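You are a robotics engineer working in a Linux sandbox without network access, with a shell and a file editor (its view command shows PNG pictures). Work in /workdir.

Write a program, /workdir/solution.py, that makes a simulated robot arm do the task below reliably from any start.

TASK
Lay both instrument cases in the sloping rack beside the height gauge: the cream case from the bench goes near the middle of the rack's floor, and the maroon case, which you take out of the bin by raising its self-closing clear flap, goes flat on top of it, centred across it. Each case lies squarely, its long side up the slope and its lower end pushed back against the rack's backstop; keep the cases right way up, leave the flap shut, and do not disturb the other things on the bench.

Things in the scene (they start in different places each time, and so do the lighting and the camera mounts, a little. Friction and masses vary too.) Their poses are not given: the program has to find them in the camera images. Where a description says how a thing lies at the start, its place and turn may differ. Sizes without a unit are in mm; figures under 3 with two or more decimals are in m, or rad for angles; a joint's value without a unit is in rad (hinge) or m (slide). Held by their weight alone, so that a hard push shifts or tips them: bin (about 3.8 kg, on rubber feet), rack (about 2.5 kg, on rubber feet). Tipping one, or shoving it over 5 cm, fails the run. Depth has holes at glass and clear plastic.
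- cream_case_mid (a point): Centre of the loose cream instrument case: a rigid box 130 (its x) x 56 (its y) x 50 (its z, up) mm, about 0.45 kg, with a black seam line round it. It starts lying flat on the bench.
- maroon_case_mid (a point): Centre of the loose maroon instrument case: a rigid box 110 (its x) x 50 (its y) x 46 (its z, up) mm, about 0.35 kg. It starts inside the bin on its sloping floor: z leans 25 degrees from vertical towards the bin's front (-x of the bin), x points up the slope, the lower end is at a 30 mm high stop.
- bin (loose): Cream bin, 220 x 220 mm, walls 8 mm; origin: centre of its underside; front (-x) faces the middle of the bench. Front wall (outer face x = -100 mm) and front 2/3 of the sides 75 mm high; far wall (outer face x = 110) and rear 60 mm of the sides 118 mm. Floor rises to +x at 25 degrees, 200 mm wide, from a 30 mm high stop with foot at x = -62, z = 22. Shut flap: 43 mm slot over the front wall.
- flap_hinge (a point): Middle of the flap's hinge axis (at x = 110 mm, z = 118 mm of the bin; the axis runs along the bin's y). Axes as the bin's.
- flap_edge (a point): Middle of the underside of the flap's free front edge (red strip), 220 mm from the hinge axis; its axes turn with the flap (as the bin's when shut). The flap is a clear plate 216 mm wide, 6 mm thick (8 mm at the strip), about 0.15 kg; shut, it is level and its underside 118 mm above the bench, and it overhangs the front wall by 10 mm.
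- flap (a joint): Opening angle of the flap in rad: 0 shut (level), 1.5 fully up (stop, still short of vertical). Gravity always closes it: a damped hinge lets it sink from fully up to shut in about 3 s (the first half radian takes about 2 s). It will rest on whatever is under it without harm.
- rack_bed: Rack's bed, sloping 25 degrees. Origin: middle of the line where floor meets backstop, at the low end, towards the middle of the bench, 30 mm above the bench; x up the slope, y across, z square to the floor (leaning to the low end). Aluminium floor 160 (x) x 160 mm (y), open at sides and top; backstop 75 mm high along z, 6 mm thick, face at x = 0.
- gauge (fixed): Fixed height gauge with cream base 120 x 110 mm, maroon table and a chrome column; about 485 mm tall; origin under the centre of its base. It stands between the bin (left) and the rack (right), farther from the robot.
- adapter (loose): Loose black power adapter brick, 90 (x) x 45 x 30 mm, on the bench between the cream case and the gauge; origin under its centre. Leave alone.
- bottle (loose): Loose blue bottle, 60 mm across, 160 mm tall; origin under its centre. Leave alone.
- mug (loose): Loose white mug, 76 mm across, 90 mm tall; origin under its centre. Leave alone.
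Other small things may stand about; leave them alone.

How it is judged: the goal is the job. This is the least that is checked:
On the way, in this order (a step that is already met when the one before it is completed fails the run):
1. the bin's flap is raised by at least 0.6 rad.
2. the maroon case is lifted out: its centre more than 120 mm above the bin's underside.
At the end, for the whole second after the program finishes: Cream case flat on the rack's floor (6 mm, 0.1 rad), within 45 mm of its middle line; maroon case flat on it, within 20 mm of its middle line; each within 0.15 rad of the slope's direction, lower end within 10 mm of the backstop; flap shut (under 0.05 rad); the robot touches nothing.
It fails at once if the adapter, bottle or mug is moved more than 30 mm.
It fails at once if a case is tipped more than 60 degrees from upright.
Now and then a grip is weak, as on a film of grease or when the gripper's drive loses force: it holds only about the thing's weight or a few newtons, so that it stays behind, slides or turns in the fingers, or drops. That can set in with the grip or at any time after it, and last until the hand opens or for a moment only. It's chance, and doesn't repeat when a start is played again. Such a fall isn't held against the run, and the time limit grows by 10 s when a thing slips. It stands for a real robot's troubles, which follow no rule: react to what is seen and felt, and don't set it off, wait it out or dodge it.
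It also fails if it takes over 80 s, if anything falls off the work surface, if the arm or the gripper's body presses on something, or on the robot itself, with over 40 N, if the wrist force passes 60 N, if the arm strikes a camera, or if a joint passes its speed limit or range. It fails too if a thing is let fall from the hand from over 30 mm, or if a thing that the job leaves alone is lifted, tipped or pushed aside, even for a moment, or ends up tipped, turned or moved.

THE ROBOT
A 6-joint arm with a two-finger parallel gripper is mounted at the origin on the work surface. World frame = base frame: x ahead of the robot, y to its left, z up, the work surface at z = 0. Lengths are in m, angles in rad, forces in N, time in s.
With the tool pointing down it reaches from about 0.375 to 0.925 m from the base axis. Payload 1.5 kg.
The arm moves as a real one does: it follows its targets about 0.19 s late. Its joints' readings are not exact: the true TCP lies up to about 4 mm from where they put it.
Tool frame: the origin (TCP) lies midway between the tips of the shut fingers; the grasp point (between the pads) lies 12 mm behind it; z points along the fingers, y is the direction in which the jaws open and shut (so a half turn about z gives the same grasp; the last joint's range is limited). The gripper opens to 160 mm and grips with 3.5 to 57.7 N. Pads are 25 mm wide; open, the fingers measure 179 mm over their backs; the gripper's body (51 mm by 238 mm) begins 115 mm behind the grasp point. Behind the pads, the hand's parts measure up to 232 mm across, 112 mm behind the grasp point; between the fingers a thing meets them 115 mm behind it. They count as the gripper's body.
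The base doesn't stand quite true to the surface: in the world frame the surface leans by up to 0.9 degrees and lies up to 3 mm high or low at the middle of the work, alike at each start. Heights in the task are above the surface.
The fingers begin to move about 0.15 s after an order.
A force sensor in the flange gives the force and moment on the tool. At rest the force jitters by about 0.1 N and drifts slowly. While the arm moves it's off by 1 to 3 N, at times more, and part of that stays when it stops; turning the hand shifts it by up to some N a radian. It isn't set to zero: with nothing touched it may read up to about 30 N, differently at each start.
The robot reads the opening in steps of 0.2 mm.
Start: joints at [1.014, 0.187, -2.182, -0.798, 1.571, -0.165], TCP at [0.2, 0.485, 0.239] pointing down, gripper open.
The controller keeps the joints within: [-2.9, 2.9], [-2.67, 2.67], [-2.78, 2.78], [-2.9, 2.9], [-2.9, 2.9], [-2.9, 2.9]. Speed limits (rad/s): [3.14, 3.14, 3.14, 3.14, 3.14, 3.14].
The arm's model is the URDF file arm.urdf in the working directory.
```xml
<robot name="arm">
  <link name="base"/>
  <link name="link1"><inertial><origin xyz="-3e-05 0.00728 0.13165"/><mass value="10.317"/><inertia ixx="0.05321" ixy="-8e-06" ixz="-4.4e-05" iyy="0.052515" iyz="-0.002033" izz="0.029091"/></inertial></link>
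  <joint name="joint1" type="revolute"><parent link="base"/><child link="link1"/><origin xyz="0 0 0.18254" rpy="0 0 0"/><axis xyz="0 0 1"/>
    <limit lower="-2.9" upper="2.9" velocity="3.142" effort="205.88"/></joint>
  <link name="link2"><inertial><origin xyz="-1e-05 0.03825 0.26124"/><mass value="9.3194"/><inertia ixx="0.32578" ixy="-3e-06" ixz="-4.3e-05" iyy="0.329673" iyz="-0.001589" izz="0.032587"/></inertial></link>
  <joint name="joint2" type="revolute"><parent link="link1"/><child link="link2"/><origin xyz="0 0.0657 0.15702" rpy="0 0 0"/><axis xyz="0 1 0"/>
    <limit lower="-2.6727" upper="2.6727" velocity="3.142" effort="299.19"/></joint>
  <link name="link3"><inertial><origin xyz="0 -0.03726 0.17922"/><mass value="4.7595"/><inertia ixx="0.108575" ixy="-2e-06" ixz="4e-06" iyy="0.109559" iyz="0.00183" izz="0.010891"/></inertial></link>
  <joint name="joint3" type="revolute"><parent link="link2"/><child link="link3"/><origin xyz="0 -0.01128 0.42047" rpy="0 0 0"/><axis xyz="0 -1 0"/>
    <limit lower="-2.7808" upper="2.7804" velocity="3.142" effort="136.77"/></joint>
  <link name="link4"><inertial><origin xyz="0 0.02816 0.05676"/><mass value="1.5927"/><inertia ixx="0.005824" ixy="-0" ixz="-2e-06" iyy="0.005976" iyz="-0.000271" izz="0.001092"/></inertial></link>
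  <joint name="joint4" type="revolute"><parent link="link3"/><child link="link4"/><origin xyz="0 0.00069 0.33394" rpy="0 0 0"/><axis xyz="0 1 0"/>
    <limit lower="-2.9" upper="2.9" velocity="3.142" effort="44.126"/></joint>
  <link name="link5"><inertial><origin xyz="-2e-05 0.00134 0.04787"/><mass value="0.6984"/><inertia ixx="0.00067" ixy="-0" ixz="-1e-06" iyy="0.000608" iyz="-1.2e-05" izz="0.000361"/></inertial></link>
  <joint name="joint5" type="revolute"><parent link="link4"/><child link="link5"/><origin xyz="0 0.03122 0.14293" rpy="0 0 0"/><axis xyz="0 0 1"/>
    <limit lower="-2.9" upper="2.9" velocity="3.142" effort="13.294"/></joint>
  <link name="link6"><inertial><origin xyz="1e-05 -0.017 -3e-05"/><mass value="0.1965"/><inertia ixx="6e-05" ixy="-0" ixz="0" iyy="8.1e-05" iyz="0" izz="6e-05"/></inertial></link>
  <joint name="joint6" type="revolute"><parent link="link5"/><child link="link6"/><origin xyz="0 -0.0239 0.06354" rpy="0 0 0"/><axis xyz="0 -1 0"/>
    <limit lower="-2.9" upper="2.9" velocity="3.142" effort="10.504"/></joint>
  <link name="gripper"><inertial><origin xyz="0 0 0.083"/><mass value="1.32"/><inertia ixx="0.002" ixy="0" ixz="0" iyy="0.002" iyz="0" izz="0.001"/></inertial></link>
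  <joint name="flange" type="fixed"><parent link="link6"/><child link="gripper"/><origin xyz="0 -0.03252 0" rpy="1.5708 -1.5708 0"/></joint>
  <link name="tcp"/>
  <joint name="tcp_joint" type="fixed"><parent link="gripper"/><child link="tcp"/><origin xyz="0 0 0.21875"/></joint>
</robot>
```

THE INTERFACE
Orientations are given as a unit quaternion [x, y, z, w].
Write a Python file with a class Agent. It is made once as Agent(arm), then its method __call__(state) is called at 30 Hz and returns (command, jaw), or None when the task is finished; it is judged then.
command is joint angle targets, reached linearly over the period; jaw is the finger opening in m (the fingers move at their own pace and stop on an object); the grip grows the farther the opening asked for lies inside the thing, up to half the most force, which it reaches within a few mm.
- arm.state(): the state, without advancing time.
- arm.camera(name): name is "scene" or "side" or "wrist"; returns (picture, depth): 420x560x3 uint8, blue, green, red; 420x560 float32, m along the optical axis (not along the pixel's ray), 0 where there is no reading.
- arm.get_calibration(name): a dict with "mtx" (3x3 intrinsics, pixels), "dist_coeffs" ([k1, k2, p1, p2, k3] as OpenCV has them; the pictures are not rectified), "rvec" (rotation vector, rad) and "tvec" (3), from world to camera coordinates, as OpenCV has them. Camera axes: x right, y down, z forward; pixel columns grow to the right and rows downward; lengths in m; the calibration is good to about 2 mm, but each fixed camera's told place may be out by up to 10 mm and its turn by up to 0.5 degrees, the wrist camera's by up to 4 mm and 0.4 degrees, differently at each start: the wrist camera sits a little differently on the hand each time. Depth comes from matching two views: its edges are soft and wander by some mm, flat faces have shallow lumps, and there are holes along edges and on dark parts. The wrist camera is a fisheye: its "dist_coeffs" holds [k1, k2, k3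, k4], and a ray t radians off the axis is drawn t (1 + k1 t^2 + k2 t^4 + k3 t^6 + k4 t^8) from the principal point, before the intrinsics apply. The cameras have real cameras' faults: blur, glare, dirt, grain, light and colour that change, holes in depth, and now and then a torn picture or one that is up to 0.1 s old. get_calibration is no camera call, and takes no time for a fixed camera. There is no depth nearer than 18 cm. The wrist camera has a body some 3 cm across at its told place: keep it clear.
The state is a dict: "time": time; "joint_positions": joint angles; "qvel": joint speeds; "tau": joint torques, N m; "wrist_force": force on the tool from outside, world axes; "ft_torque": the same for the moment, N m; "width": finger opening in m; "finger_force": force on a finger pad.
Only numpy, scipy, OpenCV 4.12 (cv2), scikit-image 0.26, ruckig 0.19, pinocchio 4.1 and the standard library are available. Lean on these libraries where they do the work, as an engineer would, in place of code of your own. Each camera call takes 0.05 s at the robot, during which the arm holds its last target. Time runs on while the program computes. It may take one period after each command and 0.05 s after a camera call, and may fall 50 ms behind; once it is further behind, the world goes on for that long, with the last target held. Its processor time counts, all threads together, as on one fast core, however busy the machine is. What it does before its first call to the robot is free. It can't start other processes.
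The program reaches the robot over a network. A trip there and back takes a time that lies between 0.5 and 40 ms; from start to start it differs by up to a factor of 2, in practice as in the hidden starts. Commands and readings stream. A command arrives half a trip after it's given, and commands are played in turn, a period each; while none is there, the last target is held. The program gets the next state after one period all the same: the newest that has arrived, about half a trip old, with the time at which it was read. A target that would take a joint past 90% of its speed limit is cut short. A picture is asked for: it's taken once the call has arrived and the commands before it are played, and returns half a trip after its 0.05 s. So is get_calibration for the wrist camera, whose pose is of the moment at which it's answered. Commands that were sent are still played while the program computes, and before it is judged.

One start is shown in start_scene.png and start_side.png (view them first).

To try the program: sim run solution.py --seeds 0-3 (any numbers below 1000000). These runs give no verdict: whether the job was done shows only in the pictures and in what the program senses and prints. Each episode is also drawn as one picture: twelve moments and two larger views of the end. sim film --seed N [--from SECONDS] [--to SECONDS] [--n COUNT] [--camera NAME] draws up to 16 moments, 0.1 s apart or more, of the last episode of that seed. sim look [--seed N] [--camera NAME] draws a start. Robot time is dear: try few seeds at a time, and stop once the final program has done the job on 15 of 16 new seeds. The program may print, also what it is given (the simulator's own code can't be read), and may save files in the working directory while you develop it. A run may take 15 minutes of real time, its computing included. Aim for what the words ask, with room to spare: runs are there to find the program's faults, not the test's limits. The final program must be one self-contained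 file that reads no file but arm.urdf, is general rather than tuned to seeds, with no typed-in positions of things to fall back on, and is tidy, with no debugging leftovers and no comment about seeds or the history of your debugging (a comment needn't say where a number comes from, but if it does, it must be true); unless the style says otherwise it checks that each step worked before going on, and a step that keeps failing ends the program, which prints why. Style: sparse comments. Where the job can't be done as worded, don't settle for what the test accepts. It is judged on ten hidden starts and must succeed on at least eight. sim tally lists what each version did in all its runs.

View /workdir/start_scene.png

View /workdir/start_side.png

```bash
cd /workdir; ls -la; sim --help; nproc; python3 --version; cat arm.urdf | head -5
```

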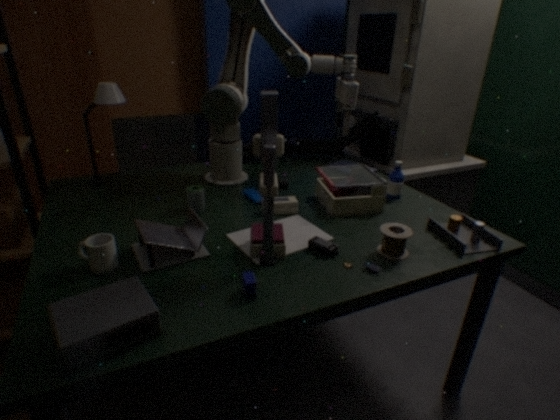

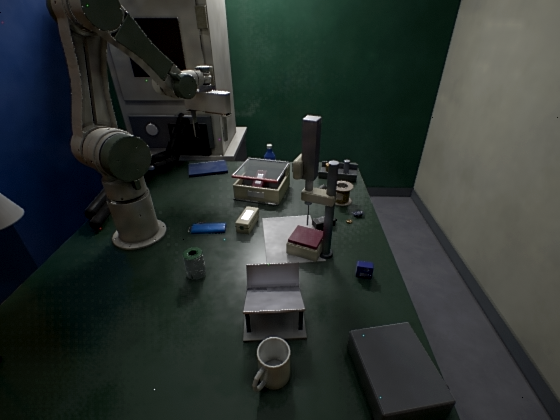

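```text
total 644
drwxr-xr-x  3 agent agent   4096 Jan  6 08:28 .
drwxr-xr-x 23 root  root    4096 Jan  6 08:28 ..
-rw-r--r--  1 agent agent   3054 Jan  1  1970 arm.urdf
drwxr-xr-x  2 agent agent   4096 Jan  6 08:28 pics
-rw-r--r--  1 agent agent 379661 Jan  1  1970 start_scene.png
-rw-r--r--  1 agent agent 260126 Jan  1  1970 start_side.png
usage: sim [-h] {run,look,film,tally} ...

positional arguments:
  {run,look,film,tally}

options:
  -h, --help            show this help message and exit
4
Python 3.13.15
<robot name="arm">
  <link name="base"/>
  <link name="link1"><inertial><origin xyz="-3e-05 0.00728 0.13165"/><mass value="10.317"/><inertia ixx="0.05321" ixy="-8e-06" ixz="-4.4e-05" iyy="0.052515" iyz="-0.002033" izz="0.029091"/></inertial></link>
  <joint name="joint1" type="revolute"><parent link="base"/><child link="link1"/><origin xyz="0 0 0.18254" rpy="0 0 0"/><axis xyz="0 0 1"/>
    <limit lower="-2.9" upper="2.9" velocity="3.142" effort="205.88"/></joint>
```

```bash
cd /workdir; for c in run look film tally; do sim $c --help; done; ls pics; sim look --seed 1; sim look --seed 2 --camera wrist; ls pics; python3 -c "import matplotlib; print(matplotlib.__version__)"; pip list 2>/dev/null
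```

```text
usage: sim run [-h] [--seeds SEEDS] [--film] program

positional arguments:
  program

options:
  -h, --help     show this help message and exit
  --seeds SEEDS
  --film
usage: sim look [-h] [--seed SEED] [--camera CAMERA]

options:
  -h, --help       show this help message and exit
  --seed SEED
  --camera CAMERA
usage: sim film [-h] [--seed SEED] [--from START] [--to STOP] [--n N]
                [--camera CAMERA]

options:
  -h, --help       show this help message and exit
  --seed SEED
  --from START
  --to STOP
  --n N
  --camera CAMERA
usage: sim tally [-h] [program]

positional arguments:
  program

options:
  -h, --help  show this help message and exit
picture: /workdir/pics/look_1.png
picture: /workdir/pics/look_2.png
look_1.png
look_2.png
Traceback (most recent call last):
  File "<string>", line 1, in <module>
    import matplotlib; print(matplotlib.__version__)
    ^^^^^^^^^^^^^^^^^
ModuleNotFoundError: No module named 'matplotlib'
```

View /workdir/pics/look_1.png

View /workdir/pics/look_2.png

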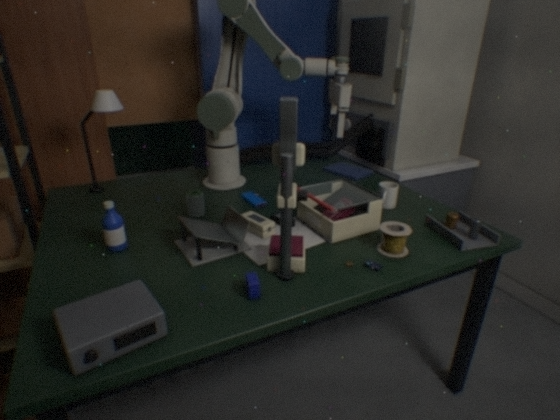

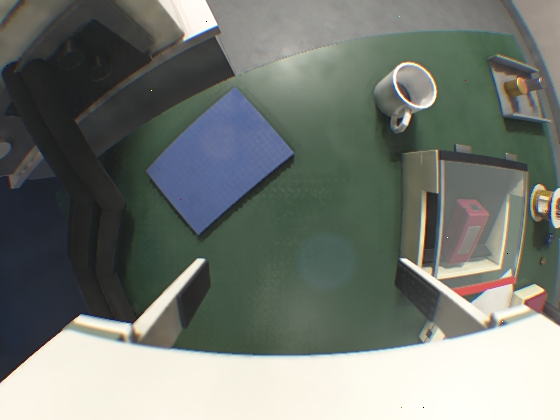

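```bash
cd /workdir; mkdir -p dev data; cat > dev/grab.py <<'E'
import numpy as np, pickle, time, os
class Agent:
    def __init__(s, arm):
        s.arm=arm; s.n=0
    def __call__(s, st):
        d={'st':st}
        for c in ('scene','side','wrist'):
            d[c]=(s.arm.camera(c), s.arm.get_calibration(c))
        k=0
        while os.path.exists(f'/workdir/data/g{k}.pkl'): k+=1
        pickle.dump(d,open(f'/workdir/data/g{k}.pkl','wb'))
        print(k, st, {c:d[c][1] for c in ('scene','side','wrist')})
        return None
E
time sim run dev/grab.py --seeds 0-0; ls data pics
```

```text
seed 0: ran (1.53 s)
  peaks (forces smoothed over 0.04 s; joint_speed as a share of its limit): {'wrist_N': 0.43, 'joint_speed': 0.0}
  printed:
    0 {'time': 0.0, 'joint_positions': array([ 1.01367329,  0.19235199, -2.18948237, -0.79183871,  1.57072093,
           -0.16522227]), 'qvel': array([ 6.71411102e-05, -8.58769928e-04,  8.27713357e-04, -2.20773132e-03,
           -5.28099671e-04,  5.25630078e-05]), 'tau': array([ 4.02958974e-01, -3.15184970e+01,  1.94948996e+01, -5.09058536e+00,
            1.03821281e-02,  5.51450170e-03]), 'wrist_force': array([  7.08541527,  13.46984857, -22.55253418]), 'ft_torque': array([ 0.34354701, -0.42064292, -0.14239468]), 'finger_force': 0.0, 'width': 0.159896} {'scene': {'mtx': array([[376.075,   0.   , 280.375],
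           [  0.   , 375.9  , 209.85 ],
           [  0.   ,   0.   ,   1.   ]]), 'dist_coeffs': array([-0.028 ,  0.0185,  0.    ,  0.    ,  0.    ]), 'rvec': array([ 1.78030487,  1.13332698, -0.6991961 ]), 'tvec': array([-0.25052752, -0.13795107,  1.78393242])}, 'side': {'mtx': array([[305.67833333,   0.        , 282.895     ],
           [  0.        , 305.67833333, 212.98833333],
           [  0.        ,   0.        ,   1.        ]]), 'dist_coeffs': array([0., 0., 0., 0., 0.]), 'rvec': array([ 2.15954023,  0.04975146, -0.00571777]), 'tvec': array([-0.57745972,  0.06069835,  1.20647174])}, 'wrist': {'mtx': array([[261.702 ,   0.    , 277.2915],
           [  0.    , 261.779 , 239.215 ],
           [  0.    ,   0.    ,   1.    ]]), 'dist_coeffs': array([-0.02293,  0.00081, -0.00123, -0.00019]), 'rvec': array([-2.83401453,  0.56443038,  0.07860454]), 'tvec': array([0.025871  , 0.46745525, 0.56571505])}}
1 run
data:
g0.pkl

pics:
look_1.png
look_2.png

real	0m3.254s
user	0m0.025s
sys	0m0.005s
```

```bash
cd /workdir; sed -i 's/^        print(k.*/        print(k)/' dev/grab.py; sim run dev/grab.py --seeds 1-5 | grep -v peaks
cat > dev/common.py <<'E'
import numpy as np, cv2, pickle
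def rays(cal, fish):
    K=cal['mtx']; u,v=np.meshgrid(np.arange(560.),np.arange(420.))
    p=np.stack([u,v],-1).reshape(-1,1,2)
    if fish:
        x=(u-K[0,2])/K[0,0]; y=(v-K[1,2])/K[1,1]; r=np.hypot(x,y); t=r.copy(); k=cal['dist_coeffs']
        for i in range(20): t=r/(1+k[0]*t**2+k[1]*t**4+k[2]*t**6+k[3]*t**8)
        s=np.tan(np.minimum(t,1.5))/np.maximum(r,1e-9)
        return np.stack([x*s,y*s,np.ones_like(x)],-1)
    n=cv2.undistortPoints(p,K,cal['dist_coeffs']).reshape(420,560,2)
    return np.concatenate([n,np.ones((420,560,1))],-1)
def cloud(img,dep,cal,fish):
    R=cv2.Rodrigues(np.asarray(cal['rvec']))[0]; t=np.asarray(cal['tvec']).ravel()
    P=(rays(cal,fish)*dep[...,None]-t)@R
    m=dep>0
    return P[m],img[m]
def top(P,C,res=0.002,x=(0.1,1.1),y=(-0.6,0.7),zmax=0.25):
    H=int((x[1]-x[0])/res);W=int((y[1]-y[0])/res)
    m=(P[:,2]<zmax)&(P[:,2]>-0.03);P=P[m];C=C[m]
    o=np.argsort(P[:,2]);P=P[o];C=C[o]
    i=((x[1]-P[:,0])/res).astype(int);j=((y[1]-P[:,1])/res).astype(int)
    m=(i>=0)&(i<H)&(j>=0)&(j<W)
    im=np.zeros((H,W,3),np.uint8);z=np.zeros((H,W,3),np.uint8)
    im[i[m],j[m]]=C[m]
    z[i[m],j[m]]=cv2.applyColorMap(np.clip((P[m,2]+0.01)/0.15*255,0,255).astype(np.uint8),cv2.COLORMAP_TURBO)[:,0]
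    return im,z
E
cat > dev/v1.py <<'E'
from common import *
import sys
rows=[]
for k in range(6):
    d=pickle.load(open(f'../data/g{k}.pkl','rb'))
    r=[]
    Ps=[];Cs=[]
    for c in ('scene','side'):
        (im,dep),cal=d[c]
        R=cv2.Rodrigues(cal['rvec'])[0]; print(k,c,-R.T@cal['tvec'])
        P,C=cloud(im,dep,cal,False);Ps.append(P);Cs.append(C)
    a,b=top(np.vstack(Ps),np.vstack(Cs),0.003)
    rows.append(np.vstack([cv2.convertScaleAbs(a,alpha=1.8),b]))
cv2.imwrite('../pics/a.png',np.vstack([np.hstack(rows[:3]),np.hstack(rows[3:])]))
cv2.imwrite('../pics/b.png',np.vstack([np.hstack([pickle.load(open(f'../data/g{k}.pkl','rb'))['side'][0][0] for k in ks]) for ks in ((0,1,2),(3,4,5))]))
E
cd dev; python3 v1.py
```

View /workdir/pics/a.png

View /workdir/pics/b.png

```text
seed 1: ran (1.54 s)
  printed:
    2
seed 2: ran (1.51 s)
  printed:
    1
seed 3: ran (1.52 s)
  printed:
    3
seed 4: ran (1.51 s)
  printed:
    4
seed 5: ran (1.52 s)
  printed:
    5
5 run
0 scene [ 1.60672642 -0.47465496  0.67627088]
0 side [ 0.60300306 -0.94693247  0.72967408]
1 scene [ 1.62493728 -0.46547671  0.65815519]
1 side [ 0.59968338 -0.92621052  0.76677768]
2 scene [ 1.6116774  -0.49536742  0.63434095]
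2 side [ 0.6025309  -0.93285482  0.74441371]
3 scene [ 1.62544592 -0.47999578  0.6598862 ]
3 side [ 0.58243659 -0.91921784  0.73174012]
4 scene [ 1.62256022 -0.45609291  0.6626566 ]
4 side [ 0.61782809 -0.96120983  0.75953997]
5 scene [ 1.6151262  -0.48450553  0.66067329]
5 side [ 0.58327835 -0.93647368  0.75192389]
```

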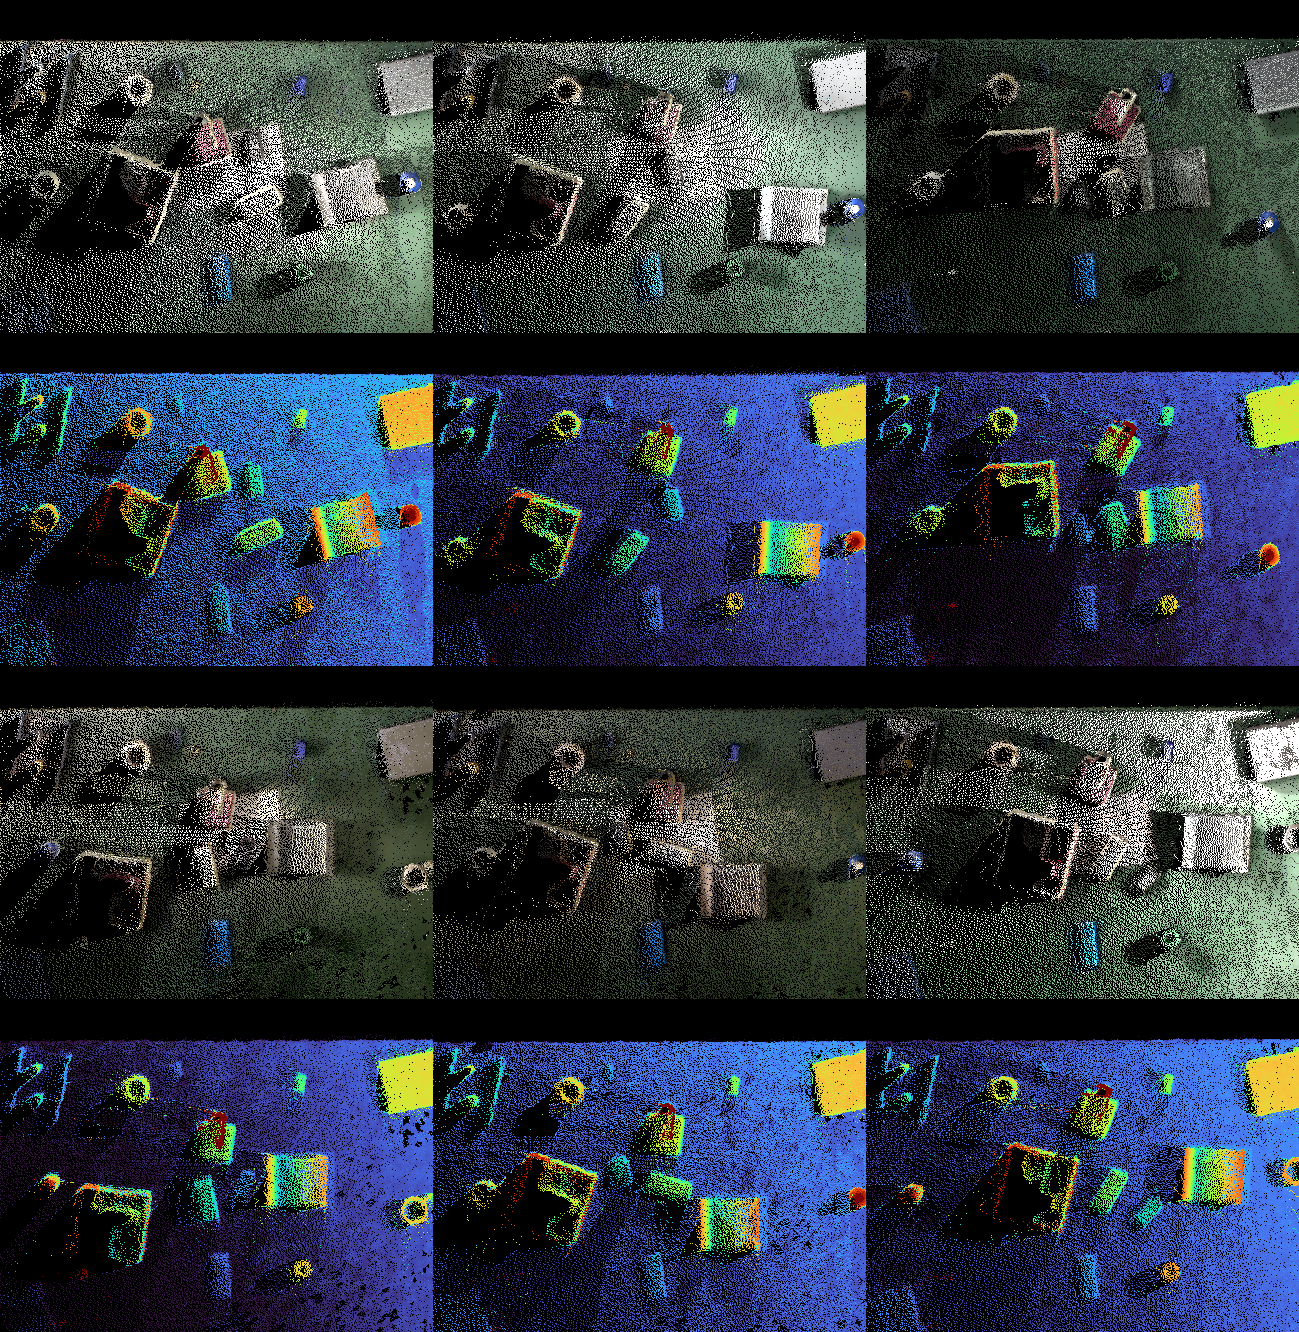

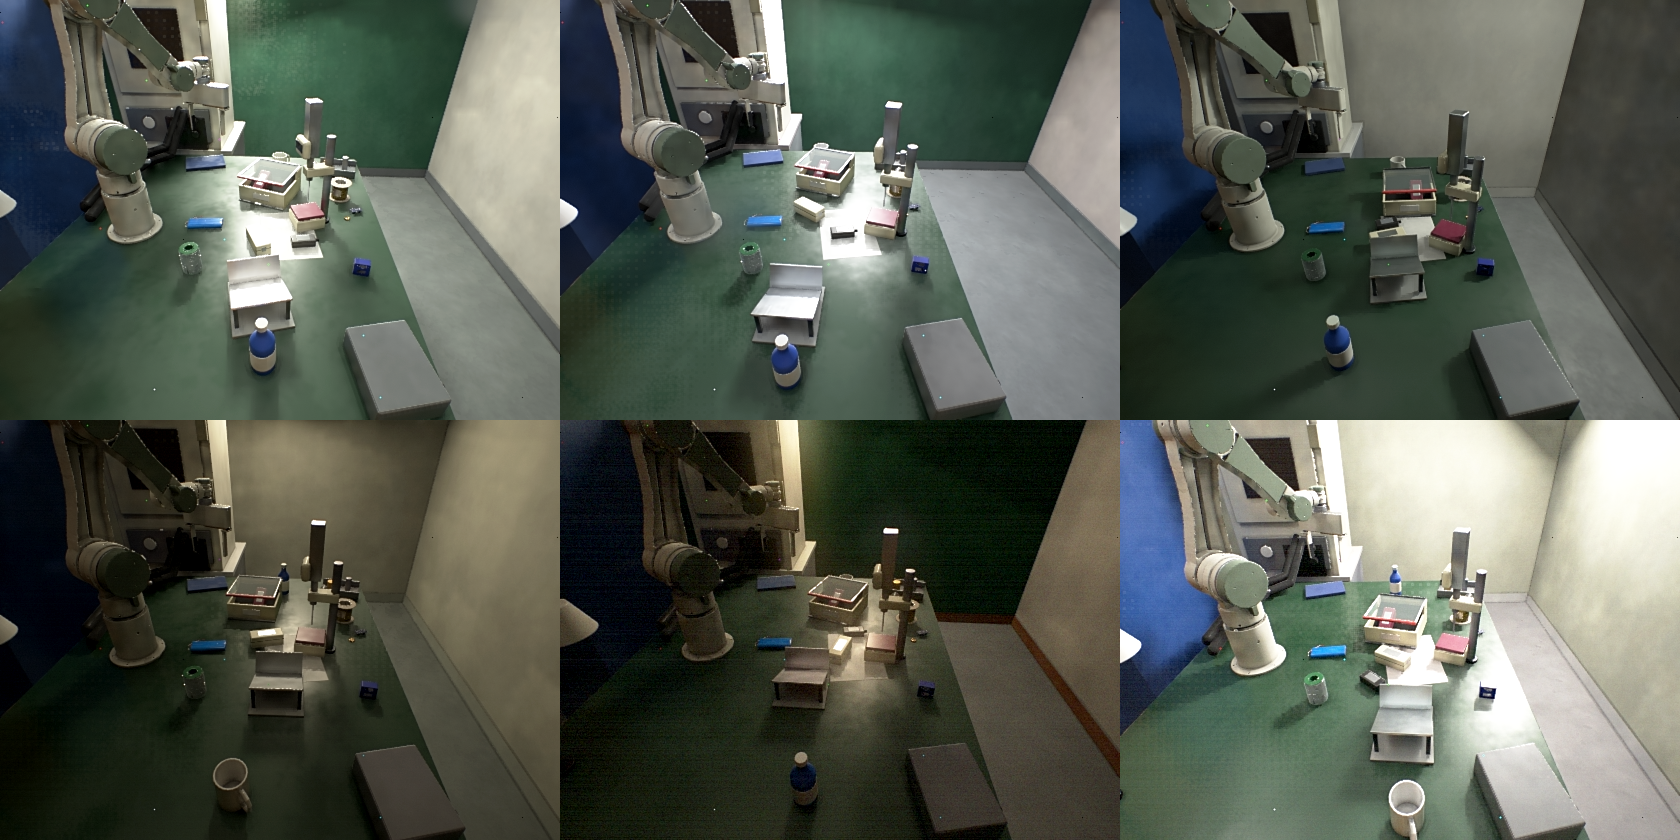

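```bash
cd /workdir/dev; cat > v2.py <<'E'
from common import *
import pinocchio as pin
np.set_printoptions(precision=4,suppress=True)
m=pin.buildModelFromUrdf('../arm.urdf');da=m.createData();f=m.getFrameId('tcp')
ims=[]
for k in range(6):
    d=pickle.load(open(f'../data/g{k}.pkl','rb'))
    pin.framesForwardKinematics(m,da,d['st']['joint_positions']);T=da.oMf[f].homogeneous
    cal=d['wrist'][1];R=cv2.Rodrigues(cal['rvec'])[0];C=np.eye(4);C[:3,:3]=R.T;C[:3,3]=-R.T@cal['tvec']
    if k==0: print(T); print([da.oMi[i].translation for i in range(7)])
    print((np.linalg.inv(T)@C)[:3].ravel())
    P=np.vstack([cloud(*d[c][0],d[c][1],False)[0] for c in ('scene','side')])
    g=P[(P[:,2]>0.18)&(P[:,0]>0.5)&(P[:,0]<1.0)&(abs(P[:,1])<0.25)&(P[:,2]<0.55)]
    print('gauge',np.percentile(g,[0.5,99.5],axis=0).ravel())
    im=np.zeros((300,300,3),np.uint8)
    g=P[(P[:,0]>0.4)&(P[:,0]<1.0)&(abs(P[:,1]-0.02)<0.12)&(P[:,2]<0.58)&(P[:,2]>-0.01)]
    im[(295-g[:,2]*500).astype(int).clip(0,299),((g[:,0]-0.4)*500).astype(int)]=255
    ims.append(im)
cv2.imwrite('../pics/a.png',np.vstack([np.hstack(ims[:3]),np.hstack(ims[3:])]))
d=pickle.load(open(f'../data/g1.pkl','rb'))
im,dep=d['wrist'][0]
cv2.imwrite('../pics/b.png',np.hstack([im,cv2.applyColorMap(np.clip(dep*400,0,255).astype(np.uint8),cv2.COLORMAP_TURBO)]))
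E
python3 v2.py
```

View /workdir/pics/a.png

View /workdir/pics/b.png

```text
[[ 0.3819  0.9242 -0.0101  0.1972]
 [ 0.924  -0.382  -0.0163  0.4798]
 [-0.0189 -0.0031 -0.9998  0.2311]
 [ 0.      0.      0.      1.    ]]
[array([0., 0., 0.]), array([0.    , 0.    , 0.1825]), array([-0.0558,  0.0347,  0.3396]), array([-0.0037,  0.097 ,  0.7523]), array([0.1173, 0.2926, 0.5102]), array([0.1664, 0.4304, 0.5074]), array([0.1997, 0.4839, 0.4823])]
[-0.0017 -0.9719 -0.2354  0.0733  1.     -0.0015 -0.0013 -0.0227  0.001
 -0.2354  0.9719 -0.1989]
gauge [0.6228 0.0225 0.1848 0.7606 0.1364 0.5008]
[-0.0017 -0.9719 -0.2352  0.0733  1.     -0.0015 -0.0013 -0.0227  0.0009
 -0.2352  0.9719 -0.199 ]
gauge [ 0.6841 -0.0192  0.1853  0.8203  0.1099  0.4895]
[-0.0017 -0.9719 -0.2355  0.0733  1.     -0.0015 -0.0013 -0.0227  0.001
 -0.2355  0.9719 -0.1989]
gauge [ 0.6988 -0.1083  0.185   0.8323  0.0221  0.4835]
[-0.0017 -0.9719 -0.2353  0.0733  1.     -0.0015 -0.0013 -0.0227  0.0009
 -0.2353  0.9719 -0.199 ]
gauge [0.6259 0.0199 0.1843 0.7577 0.1439 0.4787]
[-0.0017 -0.9719 -0.2352  0.0733  1.     -0.0015 -0.0013 -0.0227  0.0009
 -0.2352  0.9719 -0.199 ]
gauge [ 0.6519 -0.0318  0.1868  0.7853  0.0652  0.4948]
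[-0.0018 -0.9719 -0.2354  0.0733  1.     -0.0015 -0.0013 -0.0227  0.0009
 -0.2354  0.9719 -0.1989]
gauge [ 0.6992 -0.0362  0.1839  0.8423  0.125   0.4943]
```

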